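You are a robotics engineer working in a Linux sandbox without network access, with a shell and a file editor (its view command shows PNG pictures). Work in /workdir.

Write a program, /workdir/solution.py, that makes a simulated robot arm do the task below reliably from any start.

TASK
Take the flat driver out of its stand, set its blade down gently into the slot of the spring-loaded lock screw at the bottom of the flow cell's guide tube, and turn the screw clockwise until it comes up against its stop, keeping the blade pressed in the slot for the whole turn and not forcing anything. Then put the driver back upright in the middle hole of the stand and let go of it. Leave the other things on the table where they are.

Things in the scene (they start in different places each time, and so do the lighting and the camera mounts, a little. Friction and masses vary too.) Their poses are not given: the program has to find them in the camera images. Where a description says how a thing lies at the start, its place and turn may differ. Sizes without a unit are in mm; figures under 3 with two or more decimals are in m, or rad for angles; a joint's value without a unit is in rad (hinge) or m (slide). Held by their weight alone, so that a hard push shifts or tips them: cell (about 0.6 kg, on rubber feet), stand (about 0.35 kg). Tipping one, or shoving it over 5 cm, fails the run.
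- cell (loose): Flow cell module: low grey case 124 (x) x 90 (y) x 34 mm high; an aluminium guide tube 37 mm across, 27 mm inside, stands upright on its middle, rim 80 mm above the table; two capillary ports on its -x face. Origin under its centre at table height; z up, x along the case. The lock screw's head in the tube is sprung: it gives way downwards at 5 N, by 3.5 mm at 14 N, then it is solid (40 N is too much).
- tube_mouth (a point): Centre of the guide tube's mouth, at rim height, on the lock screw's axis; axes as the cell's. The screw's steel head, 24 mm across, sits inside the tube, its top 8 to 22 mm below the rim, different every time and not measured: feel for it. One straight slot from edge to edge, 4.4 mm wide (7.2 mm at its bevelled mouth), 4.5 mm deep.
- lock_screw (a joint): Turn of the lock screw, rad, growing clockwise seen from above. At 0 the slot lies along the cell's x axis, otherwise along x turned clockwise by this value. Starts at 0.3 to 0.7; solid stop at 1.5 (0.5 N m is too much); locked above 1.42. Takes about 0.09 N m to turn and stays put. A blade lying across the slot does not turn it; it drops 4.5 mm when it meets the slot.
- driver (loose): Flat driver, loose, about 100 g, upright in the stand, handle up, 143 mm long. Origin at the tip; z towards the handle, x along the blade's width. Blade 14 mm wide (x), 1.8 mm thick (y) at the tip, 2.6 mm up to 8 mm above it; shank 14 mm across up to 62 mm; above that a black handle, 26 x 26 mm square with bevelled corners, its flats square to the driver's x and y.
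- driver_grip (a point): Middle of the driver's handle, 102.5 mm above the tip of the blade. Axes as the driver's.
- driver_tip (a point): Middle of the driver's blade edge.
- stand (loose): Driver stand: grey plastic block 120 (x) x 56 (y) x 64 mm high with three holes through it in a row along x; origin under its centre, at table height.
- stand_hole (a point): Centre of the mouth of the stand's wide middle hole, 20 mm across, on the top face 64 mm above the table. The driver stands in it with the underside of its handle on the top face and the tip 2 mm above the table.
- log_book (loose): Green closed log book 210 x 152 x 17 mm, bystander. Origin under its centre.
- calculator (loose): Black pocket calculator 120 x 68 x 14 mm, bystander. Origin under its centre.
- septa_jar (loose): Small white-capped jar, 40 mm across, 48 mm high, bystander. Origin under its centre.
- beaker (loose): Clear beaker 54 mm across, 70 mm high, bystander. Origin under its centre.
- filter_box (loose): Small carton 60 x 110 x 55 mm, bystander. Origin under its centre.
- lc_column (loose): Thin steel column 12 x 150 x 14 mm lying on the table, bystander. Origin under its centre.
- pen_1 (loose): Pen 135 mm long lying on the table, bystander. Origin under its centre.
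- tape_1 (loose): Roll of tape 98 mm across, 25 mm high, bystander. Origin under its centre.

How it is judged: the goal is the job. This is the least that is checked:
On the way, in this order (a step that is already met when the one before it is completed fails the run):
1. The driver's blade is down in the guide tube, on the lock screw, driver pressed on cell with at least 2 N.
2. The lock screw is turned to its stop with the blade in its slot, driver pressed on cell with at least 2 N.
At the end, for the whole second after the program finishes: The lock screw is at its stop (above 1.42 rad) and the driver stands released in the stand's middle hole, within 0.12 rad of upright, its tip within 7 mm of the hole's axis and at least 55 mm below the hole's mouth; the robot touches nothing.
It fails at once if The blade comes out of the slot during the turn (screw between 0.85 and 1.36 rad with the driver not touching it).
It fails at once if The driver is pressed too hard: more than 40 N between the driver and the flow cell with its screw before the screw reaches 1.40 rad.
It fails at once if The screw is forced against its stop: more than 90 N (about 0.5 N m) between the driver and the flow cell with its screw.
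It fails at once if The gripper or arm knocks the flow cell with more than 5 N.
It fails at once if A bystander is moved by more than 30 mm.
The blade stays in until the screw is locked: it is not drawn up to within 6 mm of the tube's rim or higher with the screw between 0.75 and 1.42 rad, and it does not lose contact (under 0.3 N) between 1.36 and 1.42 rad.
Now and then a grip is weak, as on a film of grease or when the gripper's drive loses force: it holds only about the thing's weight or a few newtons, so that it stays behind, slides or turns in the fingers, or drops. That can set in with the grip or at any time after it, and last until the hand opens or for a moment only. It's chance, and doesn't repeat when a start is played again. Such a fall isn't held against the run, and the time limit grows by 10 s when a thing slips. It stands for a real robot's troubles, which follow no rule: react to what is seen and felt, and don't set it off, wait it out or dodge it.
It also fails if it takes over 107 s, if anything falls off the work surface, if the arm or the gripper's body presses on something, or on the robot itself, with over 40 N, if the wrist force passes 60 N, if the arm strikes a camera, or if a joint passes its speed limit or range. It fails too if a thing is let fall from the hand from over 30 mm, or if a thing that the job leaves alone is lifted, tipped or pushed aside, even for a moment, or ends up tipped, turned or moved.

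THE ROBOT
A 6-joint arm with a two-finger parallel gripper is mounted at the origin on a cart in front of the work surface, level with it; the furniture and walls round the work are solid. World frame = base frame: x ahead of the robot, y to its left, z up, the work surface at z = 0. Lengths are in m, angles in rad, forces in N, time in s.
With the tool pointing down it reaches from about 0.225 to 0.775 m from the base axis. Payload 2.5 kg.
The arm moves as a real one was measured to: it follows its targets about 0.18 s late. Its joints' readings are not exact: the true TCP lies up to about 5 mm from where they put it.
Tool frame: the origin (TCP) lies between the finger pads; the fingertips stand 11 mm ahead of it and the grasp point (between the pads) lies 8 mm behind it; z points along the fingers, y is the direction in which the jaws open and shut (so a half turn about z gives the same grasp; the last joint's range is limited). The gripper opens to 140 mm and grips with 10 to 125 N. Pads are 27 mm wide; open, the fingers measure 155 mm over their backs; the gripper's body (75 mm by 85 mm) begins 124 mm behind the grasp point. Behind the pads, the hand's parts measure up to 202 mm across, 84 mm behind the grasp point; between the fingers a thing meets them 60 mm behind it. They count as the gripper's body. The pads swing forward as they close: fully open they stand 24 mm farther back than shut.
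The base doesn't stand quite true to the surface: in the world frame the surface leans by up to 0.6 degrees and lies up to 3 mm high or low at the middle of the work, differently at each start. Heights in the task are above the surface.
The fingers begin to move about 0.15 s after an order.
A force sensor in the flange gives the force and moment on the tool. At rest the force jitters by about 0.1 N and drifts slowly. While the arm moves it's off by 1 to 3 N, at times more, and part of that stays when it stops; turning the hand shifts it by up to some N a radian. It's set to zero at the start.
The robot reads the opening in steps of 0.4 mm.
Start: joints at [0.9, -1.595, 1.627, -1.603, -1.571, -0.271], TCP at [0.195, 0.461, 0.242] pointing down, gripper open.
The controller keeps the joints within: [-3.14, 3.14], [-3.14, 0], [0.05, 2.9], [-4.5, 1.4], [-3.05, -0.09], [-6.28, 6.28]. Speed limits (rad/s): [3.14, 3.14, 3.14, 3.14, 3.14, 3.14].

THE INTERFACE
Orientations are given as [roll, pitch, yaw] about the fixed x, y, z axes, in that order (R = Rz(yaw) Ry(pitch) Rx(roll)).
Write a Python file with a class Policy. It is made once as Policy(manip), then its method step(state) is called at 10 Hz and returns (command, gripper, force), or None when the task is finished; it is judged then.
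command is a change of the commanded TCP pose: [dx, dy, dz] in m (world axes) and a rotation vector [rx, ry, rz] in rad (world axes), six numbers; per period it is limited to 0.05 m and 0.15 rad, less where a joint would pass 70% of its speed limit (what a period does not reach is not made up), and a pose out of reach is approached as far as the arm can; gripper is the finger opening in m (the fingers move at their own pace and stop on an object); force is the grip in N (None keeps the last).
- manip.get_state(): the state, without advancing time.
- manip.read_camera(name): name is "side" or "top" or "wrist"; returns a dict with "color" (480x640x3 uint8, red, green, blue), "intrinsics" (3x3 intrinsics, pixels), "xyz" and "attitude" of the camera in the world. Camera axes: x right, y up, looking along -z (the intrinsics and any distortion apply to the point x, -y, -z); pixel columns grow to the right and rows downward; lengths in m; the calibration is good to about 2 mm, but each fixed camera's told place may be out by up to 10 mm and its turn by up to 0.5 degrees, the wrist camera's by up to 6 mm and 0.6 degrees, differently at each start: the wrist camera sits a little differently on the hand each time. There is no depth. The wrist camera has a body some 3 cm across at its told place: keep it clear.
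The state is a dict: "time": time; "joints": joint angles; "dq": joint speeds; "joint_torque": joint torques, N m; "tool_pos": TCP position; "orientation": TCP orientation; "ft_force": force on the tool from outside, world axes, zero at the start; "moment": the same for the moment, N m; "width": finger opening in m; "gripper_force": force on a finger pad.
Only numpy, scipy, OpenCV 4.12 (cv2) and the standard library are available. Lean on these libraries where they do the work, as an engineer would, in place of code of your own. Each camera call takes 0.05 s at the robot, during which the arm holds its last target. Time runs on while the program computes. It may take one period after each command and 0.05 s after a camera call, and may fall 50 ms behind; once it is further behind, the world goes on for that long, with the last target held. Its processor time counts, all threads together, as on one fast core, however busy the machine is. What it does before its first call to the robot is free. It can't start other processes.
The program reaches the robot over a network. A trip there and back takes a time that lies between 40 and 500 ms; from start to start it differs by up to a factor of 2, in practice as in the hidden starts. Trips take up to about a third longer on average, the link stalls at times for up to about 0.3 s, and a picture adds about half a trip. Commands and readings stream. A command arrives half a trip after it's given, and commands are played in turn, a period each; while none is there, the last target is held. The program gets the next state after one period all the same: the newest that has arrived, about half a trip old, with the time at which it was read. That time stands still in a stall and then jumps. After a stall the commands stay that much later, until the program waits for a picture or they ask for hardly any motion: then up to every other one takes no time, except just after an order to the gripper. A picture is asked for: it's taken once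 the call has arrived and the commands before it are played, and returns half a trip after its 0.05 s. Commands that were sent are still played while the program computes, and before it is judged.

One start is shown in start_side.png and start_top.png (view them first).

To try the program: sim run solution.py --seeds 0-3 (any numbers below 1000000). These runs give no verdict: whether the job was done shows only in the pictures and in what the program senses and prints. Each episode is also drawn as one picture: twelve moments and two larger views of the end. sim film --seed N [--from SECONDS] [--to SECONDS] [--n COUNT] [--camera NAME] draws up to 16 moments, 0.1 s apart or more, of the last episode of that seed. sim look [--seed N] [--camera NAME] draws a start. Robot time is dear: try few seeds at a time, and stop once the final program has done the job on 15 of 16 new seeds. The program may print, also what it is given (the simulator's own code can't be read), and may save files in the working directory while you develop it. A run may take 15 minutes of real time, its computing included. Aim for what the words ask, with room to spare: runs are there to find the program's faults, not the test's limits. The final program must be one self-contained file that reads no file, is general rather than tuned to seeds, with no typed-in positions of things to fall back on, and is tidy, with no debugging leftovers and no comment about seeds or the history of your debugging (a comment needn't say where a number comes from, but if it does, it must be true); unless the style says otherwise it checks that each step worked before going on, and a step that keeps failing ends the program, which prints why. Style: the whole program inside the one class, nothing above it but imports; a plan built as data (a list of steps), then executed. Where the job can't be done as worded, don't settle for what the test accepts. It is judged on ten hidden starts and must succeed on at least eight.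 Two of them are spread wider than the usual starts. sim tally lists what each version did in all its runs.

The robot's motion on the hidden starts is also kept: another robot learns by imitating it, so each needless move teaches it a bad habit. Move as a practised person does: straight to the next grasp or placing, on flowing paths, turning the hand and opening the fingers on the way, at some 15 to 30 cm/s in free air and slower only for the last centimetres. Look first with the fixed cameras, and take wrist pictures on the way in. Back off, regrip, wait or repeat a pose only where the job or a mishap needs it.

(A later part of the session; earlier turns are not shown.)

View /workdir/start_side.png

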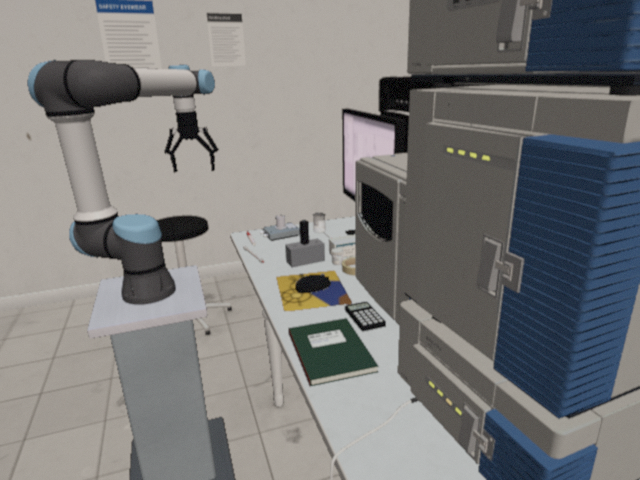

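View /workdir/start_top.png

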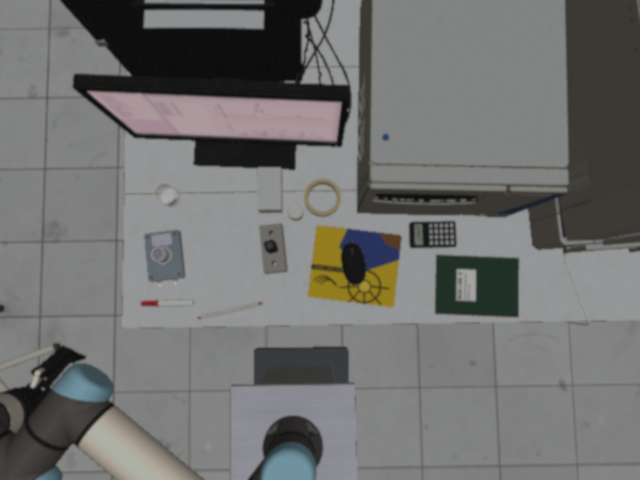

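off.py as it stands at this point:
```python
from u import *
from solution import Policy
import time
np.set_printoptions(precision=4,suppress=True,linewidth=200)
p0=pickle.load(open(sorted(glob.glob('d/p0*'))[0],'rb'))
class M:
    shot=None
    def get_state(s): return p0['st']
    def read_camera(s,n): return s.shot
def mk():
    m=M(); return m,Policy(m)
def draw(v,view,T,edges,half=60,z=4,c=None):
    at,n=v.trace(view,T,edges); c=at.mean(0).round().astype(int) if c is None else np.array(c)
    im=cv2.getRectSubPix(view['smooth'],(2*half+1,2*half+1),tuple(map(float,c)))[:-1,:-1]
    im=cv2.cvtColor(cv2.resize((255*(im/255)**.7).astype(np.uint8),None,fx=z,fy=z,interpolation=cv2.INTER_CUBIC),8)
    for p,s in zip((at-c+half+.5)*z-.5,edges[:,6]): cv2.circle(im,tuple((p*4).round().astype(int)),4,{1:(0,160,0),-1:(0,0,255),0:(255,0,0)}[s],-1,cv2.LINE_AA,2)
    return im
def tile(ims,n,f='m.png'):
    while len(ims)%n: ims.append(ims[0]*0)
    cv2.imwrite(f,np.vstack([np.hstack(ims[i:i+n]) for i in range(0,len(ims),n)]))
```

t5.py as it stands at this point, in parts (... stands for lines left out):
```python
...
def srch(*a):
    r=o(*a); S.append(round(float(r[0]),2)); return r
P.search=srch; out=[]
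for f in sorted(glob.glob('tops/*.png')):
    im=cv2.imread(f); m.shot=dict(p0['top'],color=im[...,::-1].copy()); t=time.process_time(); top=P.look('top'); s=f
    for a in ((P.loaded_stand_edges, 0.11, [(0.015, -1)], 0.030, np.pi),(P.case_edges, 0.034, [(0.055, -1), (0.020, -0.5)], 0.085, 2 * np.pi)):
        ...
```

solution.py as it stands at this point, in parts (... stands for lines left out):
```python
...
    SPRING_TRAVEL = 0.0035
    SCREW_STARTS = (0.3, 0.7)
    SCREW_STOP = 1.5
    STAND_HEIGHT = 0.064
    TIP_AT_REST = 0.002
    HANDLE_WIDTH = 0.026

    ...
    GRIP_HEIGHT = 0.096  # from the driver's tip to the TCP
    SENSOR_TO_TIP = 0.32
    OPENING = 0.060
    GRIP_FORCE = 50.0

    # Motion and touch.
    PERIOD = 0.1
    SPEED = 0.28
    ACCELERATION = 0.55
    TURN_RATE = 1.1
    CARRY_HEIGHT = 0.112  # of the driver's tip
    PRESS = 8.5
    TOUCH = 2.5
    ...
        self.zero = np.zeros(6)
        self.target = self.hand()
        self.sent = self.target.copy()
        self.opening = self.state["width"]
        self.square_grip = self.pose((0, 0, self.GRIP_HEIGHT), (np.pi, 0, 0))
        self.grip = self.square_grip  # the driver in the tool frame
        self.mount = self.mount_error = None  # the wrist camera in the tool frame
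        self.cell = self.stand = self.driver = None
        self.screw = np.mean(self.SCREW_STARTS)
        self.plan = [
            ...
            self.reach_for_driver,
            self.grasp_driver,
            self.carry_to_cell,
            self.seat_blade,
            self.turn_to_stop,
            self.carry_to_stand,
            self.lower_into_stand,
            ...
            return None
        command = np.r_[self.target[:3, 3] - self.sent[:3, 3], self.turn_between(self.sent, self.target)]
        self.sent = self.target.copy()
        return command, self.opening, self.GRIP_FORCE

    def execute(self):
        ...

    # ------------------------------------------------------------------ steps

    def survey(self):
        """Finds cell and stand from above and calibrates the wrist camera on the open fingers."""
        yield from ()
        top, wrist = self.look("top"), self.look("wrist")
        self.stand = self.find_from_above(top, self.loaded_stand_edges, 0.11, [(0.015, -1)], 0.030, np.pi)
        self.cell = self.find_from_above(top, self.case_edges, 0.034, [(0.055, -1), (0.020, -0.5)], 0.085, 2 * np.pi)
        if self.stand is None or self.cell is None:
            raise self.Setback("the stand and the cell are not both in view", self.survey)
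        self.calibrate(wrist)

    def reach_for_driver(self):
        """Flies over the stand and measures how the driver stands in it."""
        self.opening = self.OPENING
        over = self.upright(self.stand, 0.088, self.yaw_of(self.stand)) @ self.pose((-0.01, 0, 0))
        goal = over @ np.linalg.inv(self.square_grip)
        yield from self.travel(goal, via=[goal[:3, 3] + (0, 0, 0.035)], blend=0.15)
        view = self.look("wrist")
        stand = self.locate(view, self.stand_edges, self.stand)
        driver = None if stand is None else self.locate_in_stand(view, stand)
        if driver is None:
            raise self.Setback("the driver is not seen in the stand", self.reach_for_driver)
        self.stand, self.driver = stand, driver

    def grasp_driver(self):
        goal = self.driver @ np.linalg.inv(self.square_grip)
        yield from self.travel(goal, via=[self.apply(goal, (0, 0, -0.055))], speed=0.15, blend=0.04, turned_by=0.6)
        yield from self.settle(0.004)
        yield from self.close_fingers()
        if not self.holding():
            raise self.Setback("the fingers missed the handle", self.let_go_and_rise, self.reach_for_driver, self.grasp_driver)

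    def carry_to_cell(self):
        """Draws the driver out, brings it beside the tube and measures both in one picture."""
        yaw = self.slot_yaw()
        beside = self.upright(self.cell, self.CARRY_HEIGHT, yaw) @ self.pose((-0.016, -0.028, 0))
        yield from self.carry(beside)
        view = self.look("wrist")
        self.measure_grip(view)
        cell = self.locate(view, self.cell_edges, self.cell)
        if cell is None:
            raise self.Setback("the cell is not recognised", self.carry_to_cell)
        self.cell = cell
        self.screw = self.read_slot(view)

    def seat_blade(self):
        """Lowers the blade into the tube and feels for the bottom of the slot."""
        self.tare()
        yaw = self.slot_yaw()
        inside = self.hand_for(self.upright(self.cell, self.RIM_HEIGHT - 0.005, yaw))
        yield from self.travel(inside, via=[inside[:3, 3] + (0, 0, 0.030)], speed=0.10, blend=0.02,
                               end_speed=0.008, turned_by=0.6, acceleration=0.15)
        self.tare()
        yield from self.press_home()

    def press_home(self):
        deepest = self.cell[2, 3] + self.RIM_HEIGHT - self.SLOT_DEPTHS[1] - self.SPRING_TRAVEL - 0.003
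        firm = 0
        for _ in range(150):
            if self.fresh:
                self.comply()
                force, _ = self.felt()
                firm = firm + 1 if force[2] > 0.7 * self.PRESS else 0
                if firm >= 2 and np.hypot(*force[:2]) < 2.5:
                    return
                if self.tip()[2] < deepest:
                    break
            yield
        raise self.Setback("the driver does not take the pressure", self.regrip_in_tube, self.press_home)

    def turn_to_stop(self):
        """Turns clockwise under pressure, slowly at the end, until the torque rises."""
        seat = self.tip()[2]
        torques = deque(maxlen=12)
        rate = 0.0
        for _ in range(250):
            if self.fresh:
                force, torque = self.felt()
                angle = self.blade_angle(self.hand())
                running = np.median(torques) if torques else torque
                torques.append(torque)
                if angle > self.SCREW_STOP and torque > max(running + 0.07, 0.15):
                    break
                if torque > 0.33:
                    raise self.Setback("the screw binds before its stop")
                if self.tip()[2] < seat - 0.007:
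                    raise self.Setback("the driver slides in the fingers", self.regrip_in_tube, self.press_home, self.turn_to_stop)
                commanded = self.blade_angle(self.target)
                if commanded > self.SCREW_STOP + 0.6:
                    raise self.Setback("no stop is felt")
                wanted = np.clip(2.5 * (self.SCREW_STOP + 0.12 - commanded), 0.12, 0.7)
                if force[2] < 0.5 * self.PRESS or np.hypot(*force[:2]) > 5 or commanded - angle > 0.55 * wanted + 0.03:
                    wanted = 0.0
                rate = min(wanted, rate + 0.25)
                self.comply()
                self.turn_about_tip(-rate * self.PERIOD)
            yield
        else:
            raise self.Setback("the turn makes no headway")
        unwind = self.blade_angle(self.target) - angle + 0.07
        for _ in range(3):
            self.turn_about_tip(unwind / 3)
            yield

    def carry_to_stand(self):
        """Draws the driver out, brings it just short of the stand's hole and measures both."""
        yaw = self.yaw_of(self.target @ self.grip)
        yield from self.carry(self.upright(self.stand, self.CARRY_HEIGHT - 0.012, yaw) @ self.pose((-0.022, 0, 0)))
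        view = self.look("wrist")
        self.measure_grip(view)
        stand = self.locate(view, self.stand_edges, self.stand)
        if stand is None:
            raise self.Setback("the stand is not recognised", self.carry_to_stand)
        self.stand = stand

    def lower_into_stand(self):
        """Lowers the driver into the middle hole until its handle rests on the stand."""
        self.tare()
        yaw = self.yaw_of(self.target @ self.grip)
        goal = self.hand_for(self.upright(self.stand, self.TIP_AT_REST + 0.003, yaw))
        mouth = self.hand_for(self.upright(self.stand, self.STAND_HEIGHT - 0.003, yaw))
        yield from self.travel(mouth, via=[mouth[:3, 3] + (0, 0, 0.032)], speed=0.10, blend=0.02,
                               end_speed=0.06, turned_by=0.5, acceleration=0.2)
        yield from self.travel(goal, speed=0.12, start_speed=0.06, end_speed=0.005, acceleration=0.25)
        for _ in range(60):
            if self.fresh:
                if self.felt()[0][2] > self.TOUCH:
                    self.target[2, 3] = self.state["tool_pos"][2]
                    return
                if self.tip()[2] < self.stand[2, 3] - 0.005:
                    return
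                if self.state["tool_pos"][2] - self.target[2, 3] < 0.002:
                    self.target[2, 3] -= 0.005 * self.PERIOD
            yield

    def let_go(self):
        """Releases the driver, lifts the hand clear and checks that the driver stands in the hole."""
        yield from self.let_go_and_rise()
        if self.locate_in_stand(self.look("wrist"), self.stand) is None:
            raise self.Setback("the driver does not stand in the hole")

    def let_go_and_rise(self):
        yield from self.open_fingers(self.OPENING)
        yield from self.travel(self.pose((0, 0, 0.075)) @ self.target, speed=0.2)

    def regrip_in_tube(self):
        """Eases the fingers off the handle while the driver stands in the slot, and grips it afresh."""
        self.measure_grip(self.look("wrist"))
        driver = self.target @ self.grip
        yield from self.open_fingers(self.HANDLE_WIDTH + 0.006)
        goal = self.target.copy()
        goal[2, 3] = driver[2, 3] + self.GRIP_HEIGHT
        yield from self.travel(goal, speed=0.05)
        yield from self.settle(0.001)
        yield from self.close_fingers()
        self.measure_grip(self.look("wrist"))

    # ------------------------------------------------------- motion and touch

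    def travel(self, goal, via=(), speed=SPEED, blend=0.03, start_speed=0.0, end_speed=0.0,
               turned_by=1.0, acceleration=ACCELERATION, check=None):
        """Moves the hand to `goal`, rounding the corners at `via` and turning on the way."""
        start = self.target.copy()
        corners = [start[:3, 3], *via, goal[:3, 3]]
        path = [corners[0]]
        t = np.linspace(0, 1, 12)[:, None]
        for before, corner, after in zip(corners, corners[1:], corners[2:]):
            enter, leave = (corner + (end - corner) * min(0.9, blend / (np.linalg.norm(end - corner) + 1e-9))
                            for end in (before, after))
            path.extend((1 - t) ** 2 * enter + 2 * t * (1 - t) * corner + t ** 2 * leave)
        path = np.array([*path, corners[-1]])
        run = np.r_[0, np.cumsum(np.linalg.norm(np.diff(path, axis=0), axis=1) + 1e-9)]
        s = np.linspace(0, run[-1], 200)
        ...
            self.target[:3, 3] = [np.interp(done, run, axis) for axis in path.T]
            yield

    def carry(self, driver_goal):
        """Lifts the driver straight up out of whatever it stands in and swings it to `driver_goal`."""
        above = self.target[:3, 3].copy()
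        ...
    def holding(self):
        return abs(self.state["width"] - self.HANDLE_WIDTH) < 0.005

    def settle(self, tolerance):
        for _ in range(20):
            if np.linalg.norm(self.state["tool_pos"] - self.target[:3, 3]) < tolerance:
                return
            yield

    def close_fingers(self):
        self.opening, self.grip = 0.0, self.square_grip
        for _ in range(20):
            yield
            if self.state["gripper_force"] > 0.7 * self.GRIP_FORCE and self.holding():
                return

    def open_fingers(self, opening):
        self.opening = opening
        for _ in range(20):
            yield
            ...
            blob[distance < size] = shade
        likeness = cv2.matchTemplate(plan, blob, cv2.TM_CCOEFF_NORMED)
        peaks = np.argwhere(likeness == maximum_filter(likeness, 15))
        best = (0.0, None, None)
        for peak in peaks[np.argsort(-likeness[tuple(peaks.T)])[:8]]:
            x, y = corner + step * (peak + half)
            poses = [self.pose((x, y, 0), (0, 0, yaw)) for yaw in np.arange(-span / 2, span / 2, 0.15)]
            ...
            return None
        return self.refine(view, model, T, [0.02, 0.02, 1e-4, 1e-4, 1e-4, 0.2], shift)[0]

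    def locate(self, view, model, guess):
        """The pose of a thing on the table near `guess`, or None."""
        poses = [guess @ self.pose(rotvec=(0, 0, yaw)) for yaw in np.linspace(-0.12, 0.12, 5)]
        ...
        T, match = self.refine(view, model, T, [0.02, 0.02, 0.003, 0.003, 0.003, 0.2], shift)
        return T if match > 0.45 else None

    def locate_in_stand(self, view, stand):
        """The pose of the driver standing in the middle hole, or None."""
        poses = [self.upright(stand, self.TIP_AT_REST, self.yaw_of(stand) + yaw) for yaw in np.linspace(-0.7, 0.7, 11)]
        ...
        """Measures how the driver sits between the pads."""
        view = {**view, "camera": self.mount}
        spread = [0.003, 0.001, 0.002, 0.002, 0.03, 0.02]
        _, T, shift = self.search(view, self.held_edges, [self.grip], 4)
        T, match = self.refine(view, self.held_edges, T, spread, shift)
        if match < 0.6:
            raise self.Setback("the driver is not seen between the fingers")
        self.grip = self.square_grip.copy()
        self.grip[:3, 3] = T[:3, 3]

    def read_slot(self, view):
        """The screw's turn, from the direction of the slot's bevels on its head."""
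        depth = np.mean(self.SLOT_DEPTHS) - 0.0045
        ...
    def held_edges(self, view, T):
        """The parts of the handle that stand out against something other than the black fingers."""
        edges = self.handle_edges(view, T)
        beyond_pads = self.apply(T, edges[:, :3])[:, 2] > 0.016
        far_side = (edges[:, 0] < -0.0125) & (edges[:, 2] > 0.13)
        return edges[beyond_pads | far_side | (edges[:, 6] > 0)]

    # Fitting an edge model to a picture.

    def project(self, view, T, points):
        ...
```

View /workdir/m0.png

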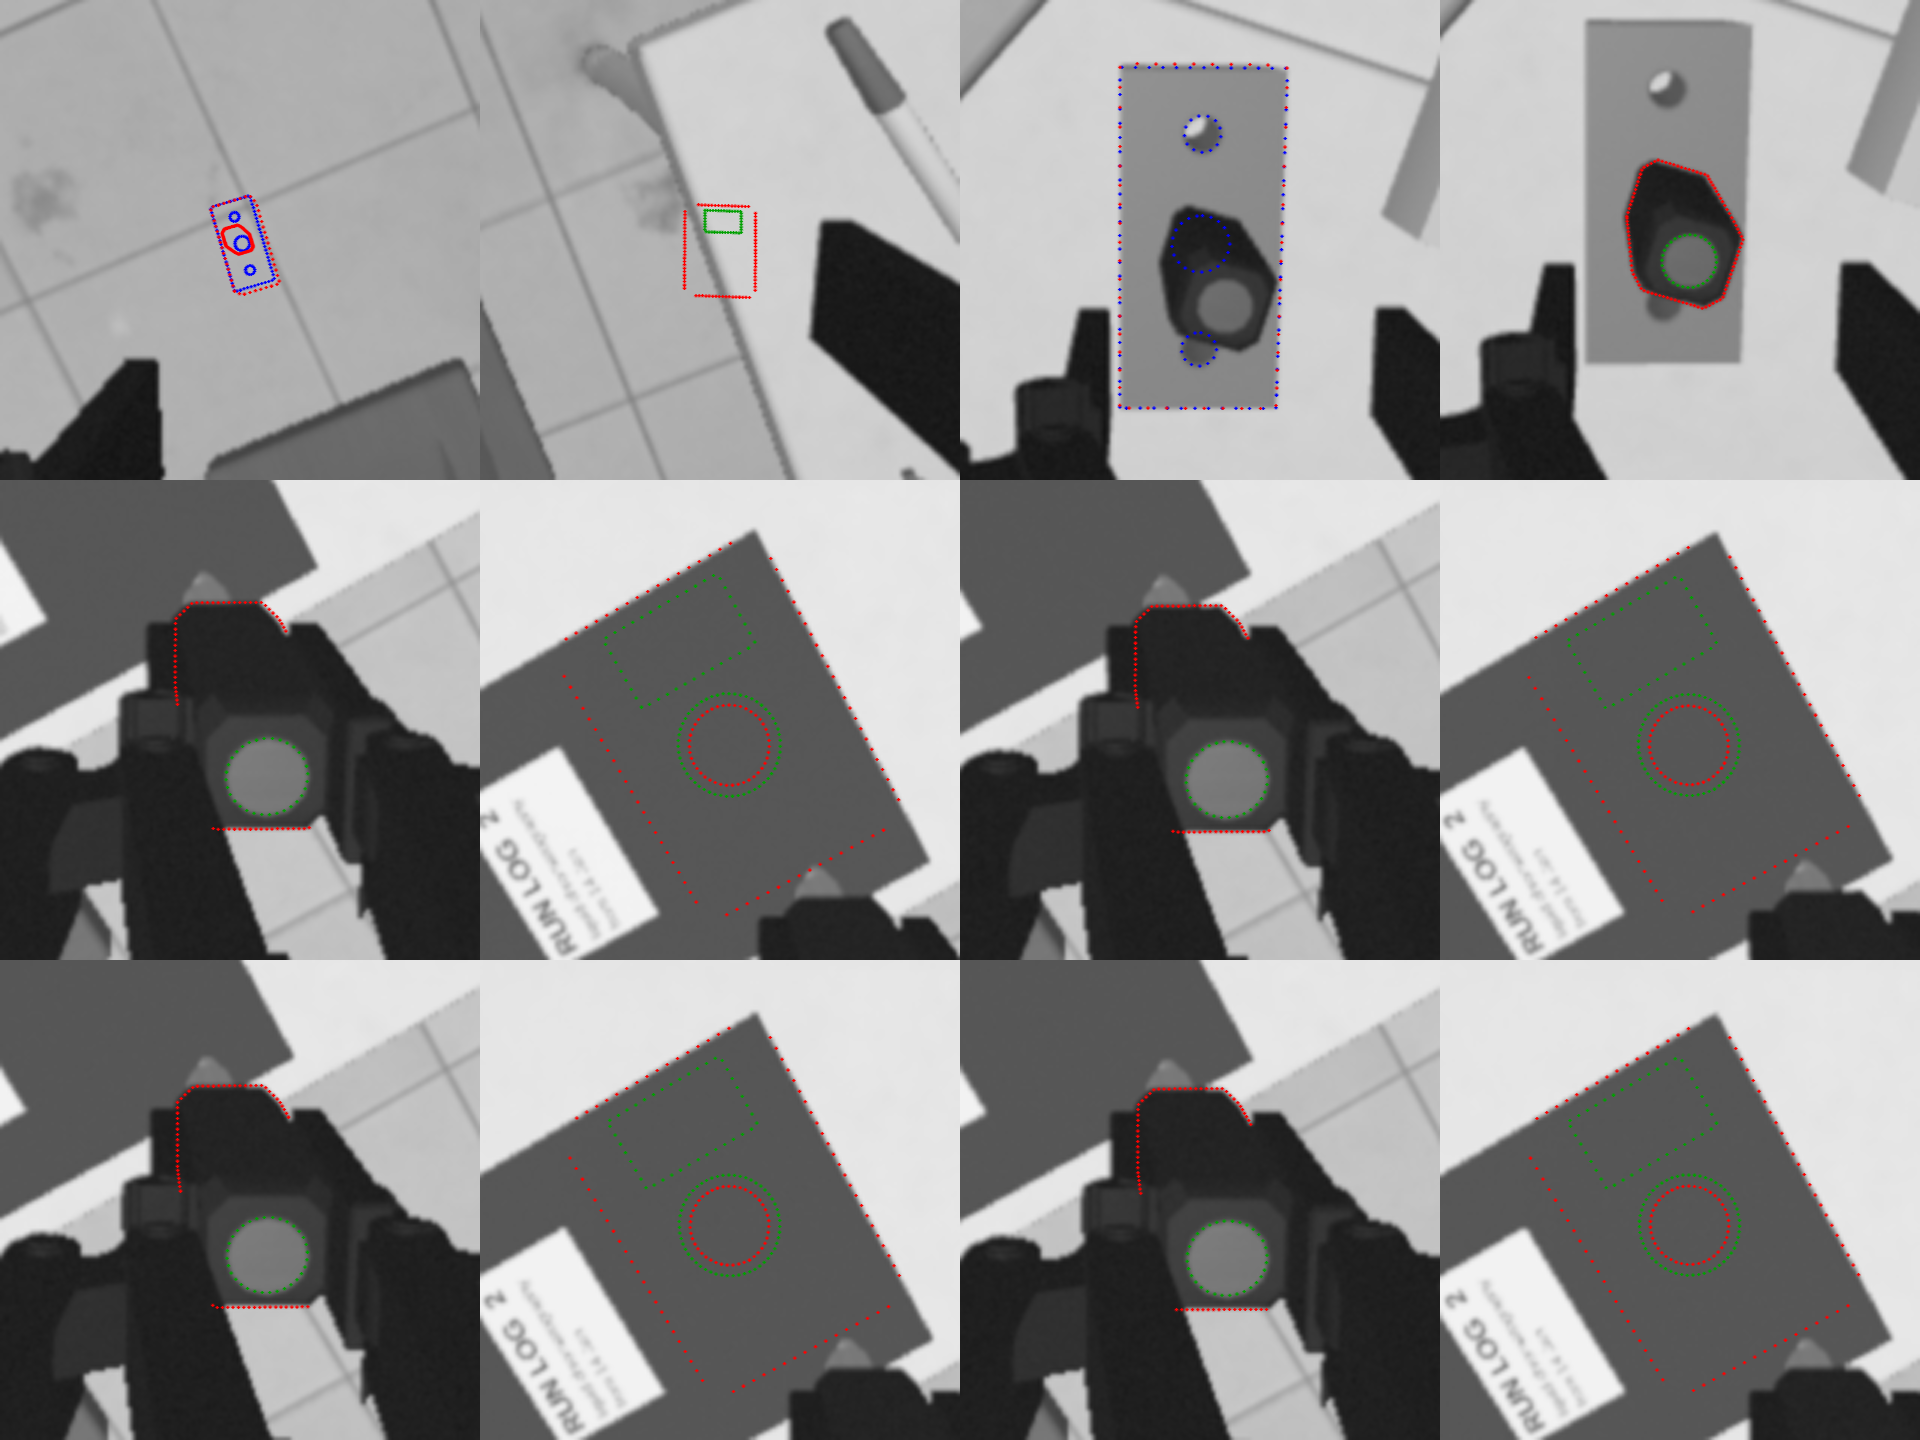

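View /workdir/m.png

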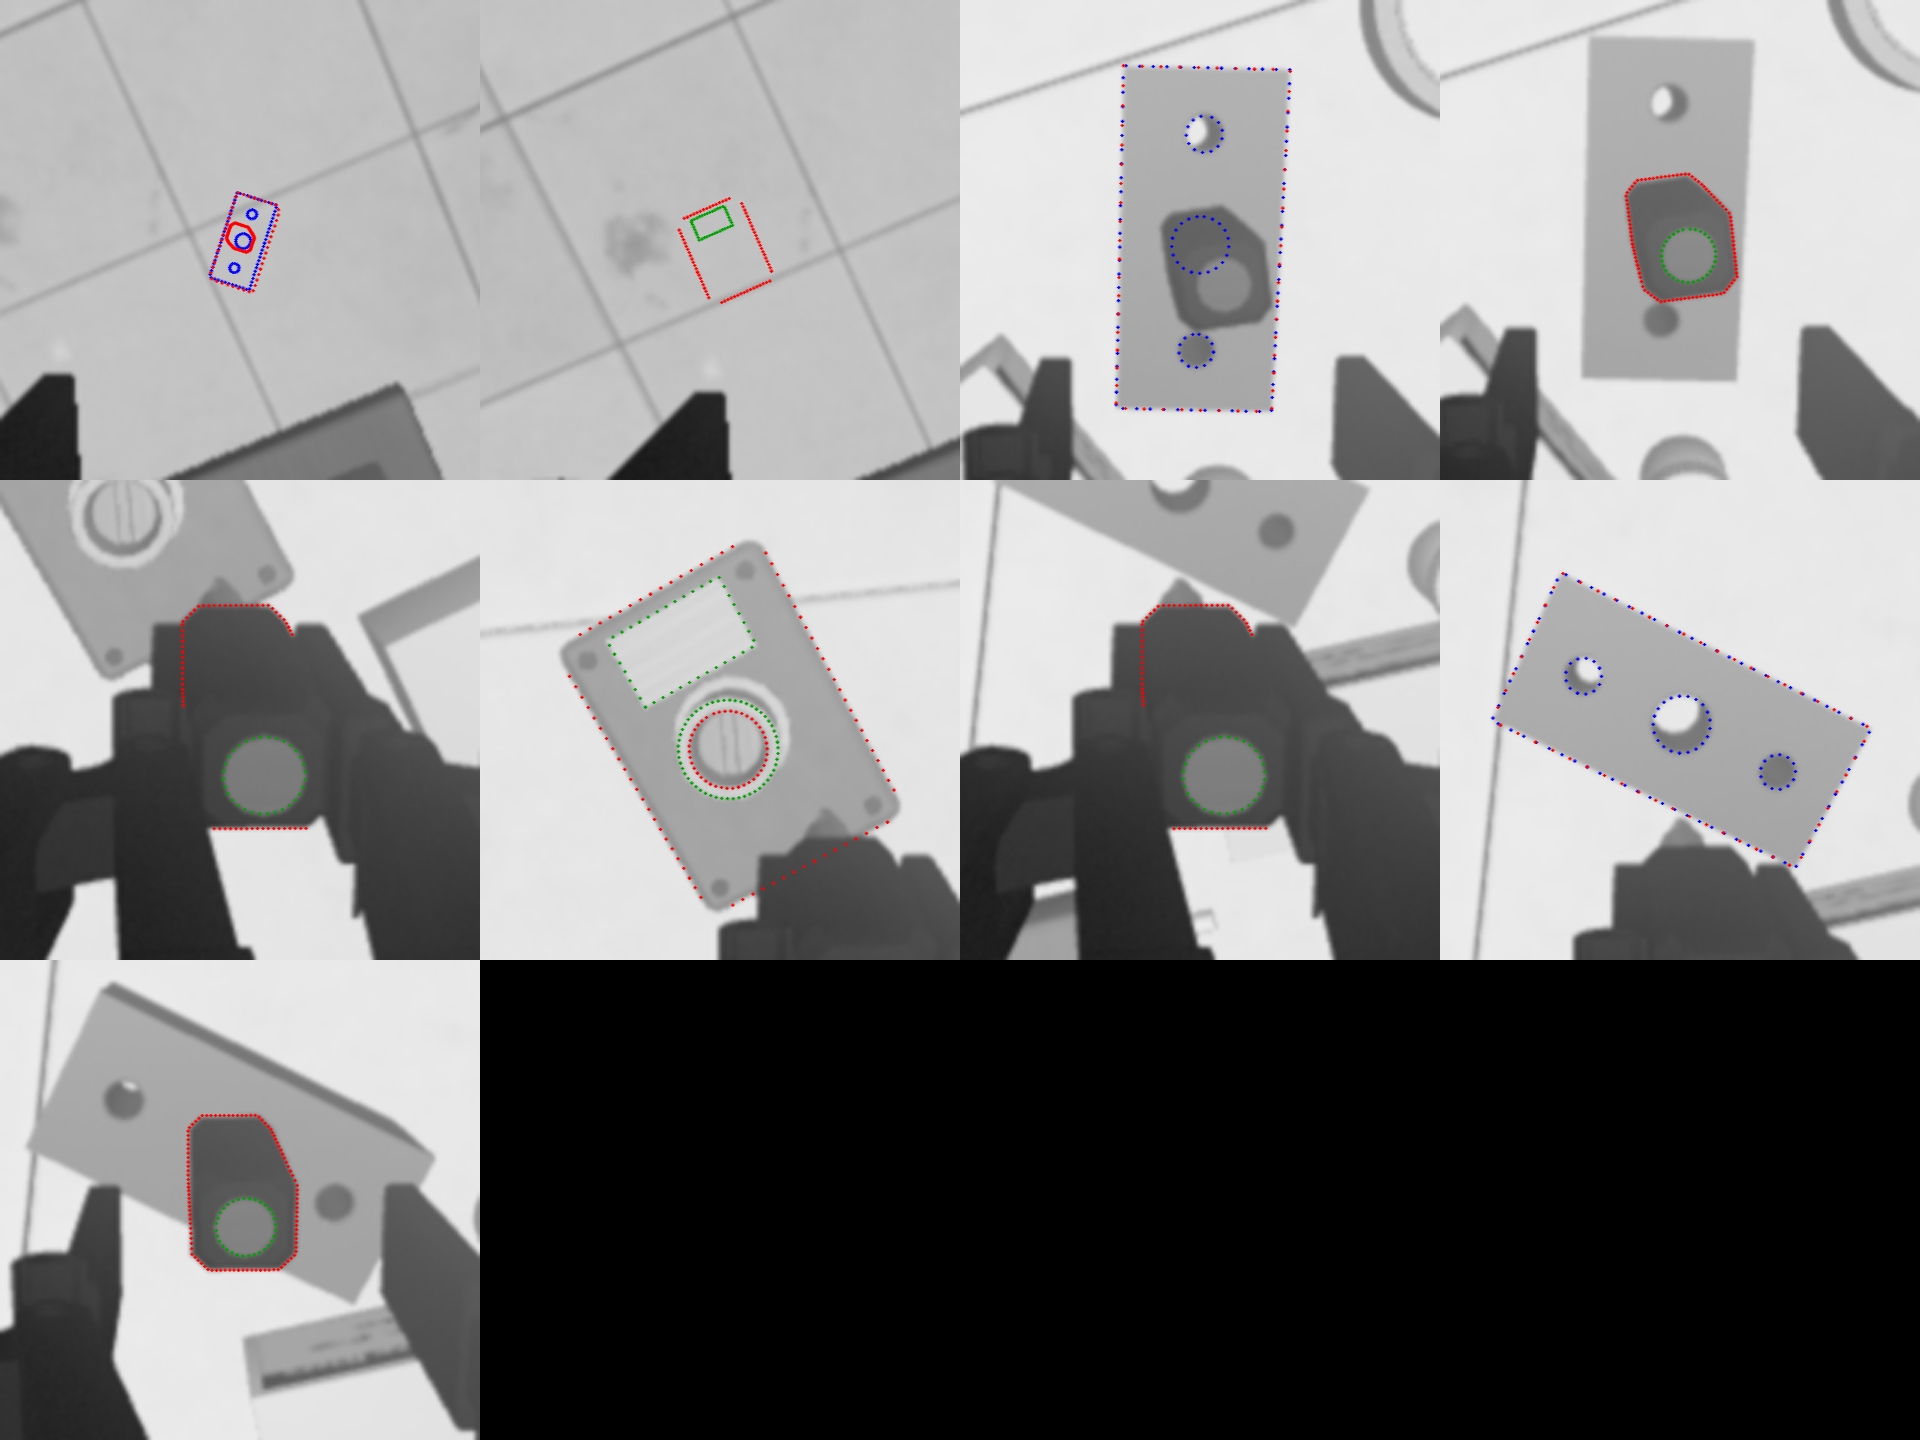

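```bash
cd /workdir; python3 - <<'E'
s=open('solution.py').read()
def rep(a,b,new):
    global s
    i=s.index(a); j=s.index(b,i); s=s[:i]+new+s[j:]
def sub(a,b):
    global s
    assert s.count(a)==1,(a,s.count(a)); s=s.replace(a,b)
sub('''    GRIP_FORCE = 50.0
''','''    FIRM_GRIP = 50.0
    LIGHT_GRIP = 20.0  # lets the handle slide rather than ram something while inserting
''')
sub('''    STAND_HEIGHT = 0.064
''','''    SCREW_TORQUE = 0.10
    STAND_HEIGHT = 0.064
''')
sub("CARRY_HEIGHT = 0.112  # of the driver's tip","CARRY_HEIGHT = 0.115  # of the driver's tip, where it is photographed")
sub('''        self.opening = self.state["width"]
''','''        self.opening, self.squeeze = self.state["width"], self.FIRM_GRIP
''')
sub("return command, self.opening, self.GRIP_FORCE","return command, self.opening, self.squeeze")
sub('''  # the driver in the tool frame
''','''  # the driver in the tool frame
        self.slipped = False
''')
rep('    def survey','    # ------------------------------------------------------- motion','''    def survey(self):
        """Finds cell and stand from above and calibrates the wrist camera on the open fingers."""
        top, wrist = self.look("top"), self.look("wrist")
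        self.stand = self.find_from_above(top, self.loaded_stand_edges, 0.11, [(0.015, -1)], 0.030, np.pi)
        self.cell = self.find_from_above(top, self.case_edges, 0.034, [(0.055, -1), (0.020, -0.5)], 0.085, 2 * np.pi)
        if self.stand is None or self.cell is None:
            raise self.Setback("the stand and the cell are not both in view", self.survey)
        self.driver = self.upright(self.stand, self.TIP_AT_REST, self.yaw_of(self.stand))
        self.calibrate(wrist)
        yield from ()

    def reach_for_driver(self):
        """Flies over the stand and measures how the driver stands in it."""
        self.opening = self.OPENING
        goal = self.driver @ self.pose((-0.008, 0, 0.086)) @ np.linalg.inv(self.square_grip)
        yield from self.travel(goal, via=[goal[:3, 3] + (0, 0, 0.035)], blend=0.15)
        view = self.look("wrist")
        stand = self.locate(view, self.stand_edges, self.stand)
        driver = None if stand is None else self.locate_in_stand(view, stand, self.yaw_of(self.driver))
        if driver is None:
            raise self.Setback("the driver is not seen in the stand", self.reach_for_driver)
        self.stand, self.driver = stand, driver

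    def grasp_driver(self):
        goal = self.driver @ np.linalg.inv(self.square_grip)
        yield from self.travel(goal, via=[goal[:3, 3] + (0, 0, 0.055)], speed=0.15, blend=0.04, turned_by=0.6)
        yield from self.settle(0.008)
        yield from self.close_fingers()
        if not self.gripping():
            raise self.Setback("no firm grip on the handle", self.release_and_rise, self.reach_for_driver, self.grasp_driver)

    def carry_to_cell(self):
        """Draws the driver out, brings it beside the tube and measures both in one picture."""
        beside = self.upright(self.cell, self.CARRY_HEIGHT, self.slot_yaw()) @ self.pose((-0.010, -0.024, 0))
        again = (self.reach_for_driver, self.grasp_driver, self.carry_to_cell)
        view = yield from self.carry(beside, 0.150, again)
        cell = self.locate(view, self.cell_edges, self.cell)
        if cell is None:
            raise self.Setback("the cell is not recognised", self.carry_to_cell)
        self.cell = cell
        self.screw = self.read_slot(view)

    def enter_tube(self):
        """Lowers the blade into the tube, lined up with the slot, to just above the highest screw head."""
        self.squeeze = self.LIGHT_GRIP
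        self.tare()
        inside = self.hand_for(self.upright(self.cell, self.RIM_HEIGHT - 0.005, self.slot_yaw()))
        yield from self.travel(inside, via=[inside[:3, 3] + (0, 0, 0.030)], speed=0.10, blend=0.02, end_speed=0.008,
                               turned_by=0.6, acceleration=0.15,
                               check=lambda: self.check_way_clear(self.carry_to_cell, self.enter_tube))
        self.tare()

    def seat_blade(self):
        """Feels for the bottom of the slot and presses on it."""
        lowest = self.cell[2, 3] + self.RIM_HEIGHT - self.SLOT_DEPTHS[1] - self.SPRING_TRAVEL - 0.003
        firm = 0
        for _ in range(120):
            if self.fresh:
                self.comply()
                force, _ = self.felt()
                if force[2] > self.TOUCH:
                    self.squeeze = self.FIRM_GRIP
                    lowest = max(lowest, self.tip()[2] - 0.009)
                firm = firm + 1 if force[2] > 0.7 * self.PRESS else 0
                if firm >= 2 and np.hypot(*force[:2]) < 3:
                    if self.slipped:
                        raise self.Setback("the driver has shifted in the fingers", self.regrip_in_tube, self.seat_blade)
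                    return
                if self.tip()[2] < lowest:
                    break
            yield
        raise self.Setback("the driver does not take the pressure", self.regrip_in_tube, self.seat_blade)

    def turn_to_stop(self):
        """Turns clockwise under pressure, slowly at the end, until the torque rises; then unwinds the grip.

        The hand runs some 0.25 rad ahead of the screw (play in the slot, give in the pads). The torque
        reading drifts as the hand turns, so the stop is told from the running torque just before it.
        """
        again = (self.regrip_in_tube, self.seat_blade, self.turn_to_stop)
        seat, start = self.tip()[2], self.blade_angle(self.hand())
        running = deque([self.felt()[1] + self.SCREW_TORQUE] * 5, maxlen=5)
        rate = 0.0
        for _ in range(250):
            if self.fresh:
                force, torque = self.felt()
                angle, commanded = self.blade_angle(self.hand()), self.blade_angle(self.target)
                excess = torque - np.median(running)
                if self.tip()[2] < seat - 0.007 or not self.gripping():
                    raise self.Setback("the driver slips in the fingers", *again)
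                if angle > self.SCREW_STOP + 0.1 and excess > 0.055:
                    break
                if excess > 0.2:
                    raise self.Setback("the screw binds before its stop")
                if angle > self.SCREW_STOP + 0.65:
                    raise self.Setback("no stop is felt")
                if start + 0.35 < angle < self.SCREW_STOP + 0.1:
                    running.append(torque)
                wanted = np.clip(3 * (self.SCREW_STOP + 0.24 - commanded), 0.18, 0.7)
                if force[2] < 0.5 * self.PRESS or np.hypot(*force[:2]) > 5 or commanded - angle > 0.55 * wanted + 0.05:
                    wanted = 0.0
                rate = min(wanted, rate + 0.25)
                self.comply()
                self.turn_about_tip(-rate * self.PERIOD)
            yield
        else:
            raise self.Setback("the turn makes no headway")
        for share in (0.3, 0.4, 0.3):
            self.turn_about_tip(share * (commanded - angle + 0.14))
            yield

    def carry_to_stand(self):
        """Draws the driver out, brings it just short of the stand's hole and measures both."""
        yaw = self.yaw_of(self.target)
        short = self.upright(self.stand, self.CARRY_HEIGHT - 0.010, yaw) @ self.pose((-0.014, 0, 0))
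        view = yield from self.carry(short, 0.135, ())
        stand = self.locate(view, self.stand_edges, self.stand)
        if stand is None:
            raise self.Setback("the stand is not recognised", self.carry_to_stand)
        self.stand = stand

    def lower_into_stand(self):
        """Lowers the driver into the middle hole until its handle rests on the stand."""
        self.squeeze = self.LIGHT_GRIP
        self.tare()
        self.driver = self.pose((*self.apply(self.stand, (0, 0, self.STAND_HEIGHT))[:2], self.driver[2, 3]),
                                (0, 0, self.yaw_of(self.target)))
        rest = self.hand_for(self.driver)
        mouth, near = (self.pose((0, 0, height)) @ rest for height in (0.058, 0.006 if self.slipped else 0.002))

        def check():
            self.check_way_clear(self.carry_to_stand, self.lower_into_stand)

        yield from self.travel(mouth, via=[mouth[:3, 3] + (0, 0, 0.034)], speed=0.10, blend=0.02, end_speed=0.07,
                               turned_by=0.5, acceleration=0.2, check=check)
        yield from self.travel(near, speed=0.12, start_speed=0.07, end_speed=0.005, acceleration=0.25, check=check)
        for _ in range(80):
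            if self.fresh:
                height = self.state["tool_pos"][2]
                if self.felt()[0][2] > self.TOUCH or height < rest[2, 3] - 0.006:
                    self.target[2, 3] = height + 0.0003
                    return
                if height - self.target[2, 3] < 0.0015:
                    self.target[2, 3] -= 0.004 * self.PERIOD
            yield

    def let_go(self):
        """Releases the driver, lifts the hand clear and checks that the driver stands in the hole."""
        yield from self.release_and_rise()
        if self.locate_in_stand(self.look("wrist"), self.stand, self.yaw_of(self.driver)) is None:
            raise self.Setback("the driver does not stand in the hole")

    # Steps that only a mishap calls for.

    def release_and_rise(self):
        yield from self.open_fingers(self.OPENING)
        yield from self.travel(self.pose((0, 0, 0.075)) @ self.target, speed=0.2)

    def regrip_in_tube(self):
        """Eases the fingers off the handle while the driver stands on its blade, and grips it afresh."""
        self.measure_grip(self.look("wrist"))
        driver = self.upright(self.target @ self.grip, 0, self.yaw_of(self.target))
        yield from self.open_fingers(self.HANDLE_WIDTH + 0.006)
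        yield from self.travel(driver @ np.linalg.inv(self.square_grip), speed=0.06)
        yield from self.settle(0.002)
        yield from self.close_fingers()
        if not self.gripping():
            raise self.Setback("no firm grip on the handle", self.regrip_in_tube)

''')
sub("            self.seat_blade,\n","            self.enter_tube,\n            self.seat_blade,\n")
rep('    def carry(self','    def settle','''    def carry(self, driver_goal, apex, if_lost):
        """Lifts the driver straight up, swings it to `driver_goal` and returns a picture taken there.

        The swing's corner at `apex` is high enough for a driver that has slid down in the fingers.
        """
        def check():
            if not self.holding():
                raise self.Setback("the driver has left the fingers", *if_lost)

        tip = (self.target @ self.grip)[:3, 3]
        far = np.linalg.norm(driver_goal[:2, 3] - tip[:2]) > 0.05 or tip[2] < self.RIM_HEIGHT
        via = [self.target[:3, 3] + (0, 0, max(0.0, apex - tip[2]))] if far else []
        for _ in range(self.TRIES):
            yield from self.travel(self.hand_for(driver_goal), via=via, blend=0.04, check=check)
            view, before = self.look("wrist"), self.grip
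            if not self.measure_grip(view):
                raise self.Setback("the driver is not seen between the fingers", *if_lost)
            if np.linalg.norm(self.grip[:3, 3] - before[:3, 3]) < 0.006:
                return view
            via = []
        raise self.Setback("the driver keeps shifting in the fingers")

    def check_way_clear(self, *remedy):
        force, _ = self.felt()
        if force[2] > 6 or np.hypot(*force[:2]) > 3:
            self.target = self.hand()
            raise self.Setback("the driver has met something", *remedy)

    def holding(self):
        return abs(self.state["width"] - self.HANDLE_WIDTH) < 0.005

    def gripping(self):
        return self.holding() and self.state["gripper_force"] > 0.7 * self.LIGHT_GRIP

''')
rep('    def close_fingers','    def open_fingers','''    def close_fingers(self):
        self.opening, self.squeeze = 0.0, self.FIRM_GRIP
        self.grip, self.slipped = self.square_grip, False
        for _ in range(15):
            yield
            if self.holding() and self.state["gripper_force"] > 0.7 * self.FIRM_GRIP:
                return

''')
rep('        best = (0.0, None, None)\n        for peak','    def locate(self','''        best, best_merit = None, 0.2
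        for peak in peaks[np.argsort(-likeness[tuple(peaks.T)])[:10]]:
            x, y = corner + step * (peak + half)
            poses = [self.pose((x, y, 0), (0, 0, yaw)) for yaw in np.arange(-span / 2, span / 2, 0.15)]
            score, T, shift = self.search(view, model, poses, 7)
            T, match = self.refine(view, model, T, [0.02, 0.02, 1e-4, 1e-4, 1e-4, 0.2], shift)
            if score * match > best_merit:
                best, best_merit = T, score * match
            if score > 0.42 and match > 0.5:
                break
        return best

''')
rep('    def locate_in_stand','    def read_slot','''    def locate_in_stand(self, view, stand, yaw):
        """The pose of the driver standing in the middle hole, its blade nearer to `yaw` than across it, or None."""
        poses = [self.upright(stand, self.TIP_AT_REST, yaw + turn) for turn in np.linspace(-0.7, 0.7, 11)]
        _, T, shift = self.search(view, self.handle_edges, poses, 7)
        T, match = self.refine(view, self.handle_edges, T, [0.004, 0.004, 5e-4, 0.001, 0.001, 0.2], shift)
        return self.upright(T, 0, self.yaw_of(T)) if match > 0.5 else None

    def measure_grip(self, view):
        """Updates how the driver sits between the pads; False if it is not seen there."""
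        view = {**view, "camera": self.mount}

        def fit(poses, reach):
            _, T, shift = self.search(view, self.held_edges, poses, reach)
            return self.refine(view, self.held_edges, T, [0.003, 0.001, 0.003, 0.002, 0.03, 0.02], shift)

        T, match = fit([self.square_grip], 3)
        slide, tilt = T[2, 3] - self.GRIP_HEIGHT, np.linalg.norm(self.turn_between(self.square_grip, T))
        if match > 0.7 and abs(slide) < 0.003 and tilt < 0.025:
            self.grip = self.pose((*T[:2, 3], self.GRIP_HEIGHT), (np.pi, 0, 0))
            return True
        T, match = fit([self.pose(rotvec=(0, tilt, 0)) @ self.pose((0, 0, slide)) @ self.square_grip
                        for slide in np.arange(-0.024, 0.056, 0.004) for tilt in np.linspace(-0.5, 0.5, 21)], 8)
        if match > 0.55:
            self.grip, self.slipped = T, True
        return match > 0.55

''')
rep('        beyond_pads =','    # Fitting an edge','''        eye, points = view["camera"][:3, 3], self.apply(T, edges[:, :3])
        at_fingertips = eye + (points - eye) * (0.011 - eye[2]) / (points[:, 2:] - eye[2])
        far_side = (edges[:, 0] < -0.0125) & (edges[:, 2] > 0.13)
        return edges[(at_fingertips[:, 0] > 0.0145) | far_side | (edges[:, 6] > 0)]

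''')
open('solution.py','w').write(s)
E
for s in 0 1 2 3 4 5; do cp pics/look_$((s+1)).png tops/00$s.png; done
cat > t5.py <<'E'
from off import *
m,P=mk(); S=[]; o=P.search; o2=P.refine
def srch(*a):
    r=o(*a); S.append('%.2f'%r[0]); return r
def rf(*a):
    r=o2(*a); S[-1]+='/%.2f'%r[1]; return r
P.search=srch; P.refine=rf; out=[]
shots=[(f,dict(p0['top'],color=cv2.imread(f)[...,::-1].copy())) for f in sorted(glob.glob('tops/*.png'))]+[(f,pickle.load(open(f,'rb'))[1][0][1]) for f in glob.glob('d/r_*')]
for f,m.shot in shots:
    t=time.process_time(); top=P.look('top'); s=f
    for a in ((P.loaded_stand_edges, 0.11, [(0.015, -1)], 0.030, np.pi),(P.case_edges, 0.034, [(0.055, -1), (0.020, -0.5)], 0.085, 2 * np.pi)):
        S.clear(); T=P.find_from_above(top,*a); s+=' | '+' '.join(S)
        s+=' NONE' if T is None else ' > %.3f %.3f %.2f'%(T[0,3],T[1,3],P.yaw_of(T))
    print(s,'%.2f'%(time.process_time()-t))
E
OMP_NUM_THREADS=1 python3 t5.py
cat > t6.py <<'E'
from off import *
m,P=mk()
for f in glob.glob('d/r_*'):
    L,pics,fits,screw=pickle.load(open(f,'rb'))
    for k,n,T,q,cam,e in fits:
        if n=='held_edges':
            m.shot=pics[k][1]; v=P.look('top'); v['camera']=cam
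            for sz in (.003,.02):
                _, T, shift = P.search(v, P.held_edges, [P.square_grip], 3)
                T,q=P.refine(v,P.held_edges,T,[0.003, 0.001, sz, 0.002, 0.03, 0.02],shift)
                print(f,(T[:3,3]*1000).round(1),P.turn_between(P.square_grip,T).round(3),'%.2f'%q,end='   ')
            print()
E
python3 t6.py
```

```text
tops/000.png | 0.55/0.56 > 0.545 0.140 0.27 | 0.14/0.23 0.43/0.95 > 0.588 0.276 -0.46 0.42
tops/001.png | 0.54/0.58 > 0.574 0.063 -0.33 | 0.60/0.98 > 0.596 0.299 0.40 0.16
tops/002.png | 0.60/0.49 0.08/0.11 0.10/0.18 0.05/0.20 0.04/0.15 0.03/0.13 0.03/0.11 0.04/0.23 0.06/0.15 0.05/0.10 > 0.551 0.140 0.09 | 0.15/0.23 0.52/0.77 > 0.447 0.359 -0.08 0.90
tops/003.png | 0.48/0.59 > 0.452 0.071 0.01 | 0.59/0.99 > 0.432 0.212 -0.34 0.15
tops/004.png | 0.48/0.59 > 0.444 0.088 0.03 | 0.54/0.95 > 0.499 0.215 -0.37 0.16
tops/005.png | 0.51/0.44 0.07/0.12 0.05/0.16 0.03/0.12 0.05/0.25 0.06/0.22 0.03/0.14 0.07/0.25 0.06/0.11 0.07/0.16 > 0.434 0.121 0.20 | 0.61/0.76 > 0.450 0.326 -0.16 0.84
tops/100.png | 0.47/0.45 0.07/0.12 0.05/0.18 0.08/0.21 0.04/0.20 0.01/0.19 0.05/0.23 0.02/0.11 0.05/0.17 0.02/0.11 > 0.484 0.146 0.27 | 0.57/0.93 > 0.486 0.311 -0.13 0.83
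tops/101.png | 0.49/0.48 0.08/0.12 0.12/0.16 0.00/0.16 0.02/0.10 0.05/0.17 0.06/0.16 0.02/0.12 0.05/0.14 0.03/0.17 > 0.447 0.091 -0.11 | 0.58/0.92 > 0.511 0.241 0.05 0.85
tops/102.png | 0.50/0.75 > 0.425 -0.015 0.29 | 0.57/0.97 > 0.471 0.165 -0.17 0.15
tops/103.png | 0.52/0.56 > 0.451 0.096 -0.07 | 0.62/0.93 > 0.450 0.228 0.30 0.15
tops/104.png | 0.52/0.52 > 0.473 0.042 0.22 | 0.58/0.91 > 0.486 0.274 -0.34 0.15
tops/105.png | 0.52/0.62 > 0.573 0.137 -0.14 | 0.57/0.91 > 0.481 0.293 0.01 0.15
tops/106.png | 0.62/0.68 > 0.372 0.177 0.08 | 0.60/0.98 > 0.582 0.233 0.33 0.15
tops/107.png | 0.51/0.51 > 0.485 0.026 -0.34 | 0.56/0.91 > 0.465 0.278 0.21 0.15
tops/108.png | 0.54/0.62 > 0.467 0.125 0.03 | 0.61/0.92 > 0.473 0.328 -0.18 0.15
tops/109.png | 0.55/0.69 > 0.452 0.111 -0.24 | 0.61/0.90 > 0.470 0.290 -0.04 0.15
tops/110.png | 0.54/0.58 > 0.394 0.133 0.26 | 0.60/0.89 > 0.449 0.264 -0.12 0.15
tops/111.png | 0.54/0.56 > 0.434 0.077 0.21 | 0.64/0.96 > 0.570 0.206 -0.29 0.15
tops/112.png | 0.54/0.50 0.08/0.14 0.08/0.18 0.03/0.19 0.05/0.13 0.08/0.22 0.06/0.12 0.02/0.18 0.12/0.14 0.06/0.23 > 0.534 0.113 0.15 | 0.64/0.98 > 0.381 0.180 -0.44 0.84
tops/113.png | 0.43/0.65 > 0.499 0.027 -0.17 | 0.54/0.90 > 0.561 0.202 0.41 0.15
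tops/114.png | 0.51/0.57 > 0.510 0.119 0.13 | 0.60/0.91 > 0.508 0.355 0.06 0.15
tops/115.png | 0.51/0.59 > 0.446 0.101 0.06 | 0.55/0.95 > 0.457 0.244 -0.07 0.15
tops/116.png | 0.53/0.58 > 0.528 0.107 -0.05 | 0.58/0.92 > 0.376 0.399 0.36 0.16
tops/117.png | 0.52/0.64 > 0.476 0.022 0.29 | 0.50/0.89 > 0.494 0.268 0.38 0.15
tops/118.png | 0.55/0.50 0.08/0.14 0.10/0.20 0.05/0.26 0.02/0.19 0.05/0.15 0.03/0.12 0.07/0.09 0.02/0.10 0.03/0.19 > 0.581 0.142 0.05 | 0.51/0.87 > 0.515 0.318 0.24 0.82
tops/119.png | 0.45/0.46 0.07/0.13 0.07/0.21 0.00/0.09 0.05/0.23 0.06/0.16 0.03/0.12 0.05/0.13 0.02/0.13 0.06/0.19 > 0.457 0.083 0.35 | 0.64/0.90 > 0.500 0.296 -0.31 0.83
tops/120.png | 0.56/0.73 > 0.449 0.161 0.09 | 0.58/0.98 > 0.475 0.312 0.13 0.15
tops/121.png | 0.48/0.49 0.07/0.08 0.11/0.24 0.04/0.14 0.04/0.21 0.04/0.12 0.02/0.14 0.03/0.12 0.07/0.20 0.06/0.19 > 0.444 0.078 -0.14 | 0.56/0.93 > 0.480 0.269 -0.07 0.81
tops/122.png | 0.44/0.54 > 0.429 0.094 0.30 | 0.57/0.89 > 0.573 0.343 -0.26 0.15
tops/123.png | 0.54/0.77 > 0.452 0.023 0.02 | 0.14/0.23 0.56/0.92 > 0.390 0.284 -0.24 0.21
tops/124.png | 0.50/0.44 0.09/0.15 0.09/0.20 0.02/0.18 0.03/0.11 0.03/0.20 0.04/0.15 0.06/0.22 0.07/0.16 0.08/0.20 > 0.442 0.067 -0.12 | 0.58/0.94 > 0.432 0.247 0.21 0.81
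tops/125.png | 0.50/0.79 > 0.497 0.117 -0.30 | 0.59/0.95 > 0.488 0.279 -0.32 0.15
tops/126.png | 0.61/0.84 > 0.510 0.175 -0.27 | 0.56/0.91 > 0.466 0.309 0.43 0.15
tops/127.png | 0.51/0.66 > 0.444 0.067 -0.33 | 0.56/0.95 > 0.571 0.176 0.35 0.15
tops/128.png | 0.57/0.71 > 0.447 0.053 -0.06 | 0.55/0.93 > 0.611 0.212 -0.08 0.15
tops/129.png | 0.52/0.58 > 0.474 0.139 0.26 | 0.61/0.89 > 0.479 0.323 0.31 0.15
tops/130.png | 0.45/0.60 > 0.487 0.081 -0.35 | 0.56/0.93 > 0.572 0.226 -0.04 0.15
tops/131.png | 0.49/0.54 > 0.480 0.023 -0.07 | 0.55/0.86 > 0.538 0.199 0.36 0.15
tops/132.png | 0.50/0.56 > 0.471 0.130 -0.20 | 0.60/0.96 > 0.498 0.276 0.30 0.15
tops/133.png | 0.08/0.15 0.12/0.18 0.54/0.61 > 0.457 0.170 0.06 | 0.51/0.90 > 0.559 0.316 0.06 0.30
tops/134.png | 0.54/0.53 > 0.421 0.073 -0.24 | 0.65/0.96 > 0.482 0.253 -0.29 0.15
tops/135.png | 0.51/0.66 > 0.472 0.045 0.03 | 0.56/0.85 > 0.497 0.184 0.41 0.15
tops/136.png | 0.45/0.59 > 0.530 0.044 -0.16 | 0.57/0.77 > 0.507 0.326 -0.08 0.15
tops/137.png | 0.52/0.62 > 0.469 0.106 -0.01 | 0.59/0.94 > 0.541 0.250 0.11 0.15
tops/138.png | 0.51/0.65 > 0.460 0.084 0.08 | 0.56/0.96 > 0.502 0.224 0.36 0.15
tops/139.png | 0.45/0.57 > 0.452 0.069 0.13 | 0.64/0.91 > 0.521 0.222 -0.42 0.15
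tops/140.png | 0.54/0.60 > 0.477 0.125 0.30 | 0.64/0.95 > 0.508 0.285 -0.28 0.15
tops/141.png | 0.52/0.54 > 0.433 0.089 0.17 | 0.13/0.24 0.15/0.29 0.64/0.92 > 0.396 0.379 -0.32 0.27
tops/142.png | 0.50/0.57 > 0.455 0.075 -0.07 | 0.53/0.93 > 0.457 0.261 0.38 0.15
tops/143.png | 0.53/0.59 > 0.482 0.045 -0.06 | 0.51/0.92 > 0.501 0.220 -0.21 0.15
tops/144.png | 0.50/0.71 > 0.433 0.141 -0.25 | 0.56/0.95 > 0.587 0.211 -0.37 0.15
tops/145.png | 0.52/0.68 > 0.492 0.049 0.25 | 0.58/0.87 > 0.618 0.335 -0.31 0.15
tops/146.png | 0.50/0.64 > 0.377 0.159 -0.30 | 0.60/0.97 > 0.469 0.276 -0.14 0.15
tops/147.png | 0.51/0.63 > 0.468 0.021 -0.18 | 0.46/0.91 > 0.535 0.225 -0.21 0.15
d/r_42550_22250.pkl | 0.54/0.60 > 0.574 0.063 -0.33 | 0.60/0.98 > 0.596 0.299 0.40 0.15
d/r_41938_22228.pkl | 0.56/0.67 > 0.580 0.156 0.29 | 0.13/0.25 0.34/0.92 0.33/0.33 0.35/0.33 0.20/0.31 0.15/0.39 0.06/0.23 0.11/0.27 0.12/0.32 0.08/0.18 > 0.623 0.295 -0.44 0.67
d/r_42550_22250.pkl [-0.9  0.2 96.8] [ 0.    -0.006 -0.001] 1.00   d/r_42550_22250.pkl [-0.9  0.2 97. ] [ 0.    -0.005 -0.001] 1.00   
d/r_42550_22250.pkl [-0.8  0.1 96.5] [ 0.    -0.006 -0.   ] 1.00   d/r_42550_22250.pkl [-0.8  0.1 96.6] [ 0.    -0.005 -0.   ] 1.00   
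d/r_41938_22228.pkl [-0.1  0.5 97.2] [0.001 0.003 0.001] 0.90   d/r_41938_22228.pkl [-0.1  0.6 97.6] [0.001 0.004 0.002] 0.92   
d/r_41938_22228.pkl [-0.1  0.5 97.3] [0.001 0.003 0.002] 0.93   d/r_41938_22228.pkl [-0.2  0.6 97.6] [0.001 0.004 0.002] 0.93   
d/r_41938_22228.pkl [ -0.1   0.4 100.2] [0.001 0.002 0.002] 0.94   d/r_41938_22228.pkl [ -0.3   0.7 102.1] [0.001 0.006 0.003] 0.89   
d/r_41938_22228.pkl [ -0.1   0.4 100.2] [0.001 0.002 0.002] 0.96   d/r_41938_22228.pkl [ -0.3   0.7 102.2] [0.001 0.007 0.003] 0.93
```

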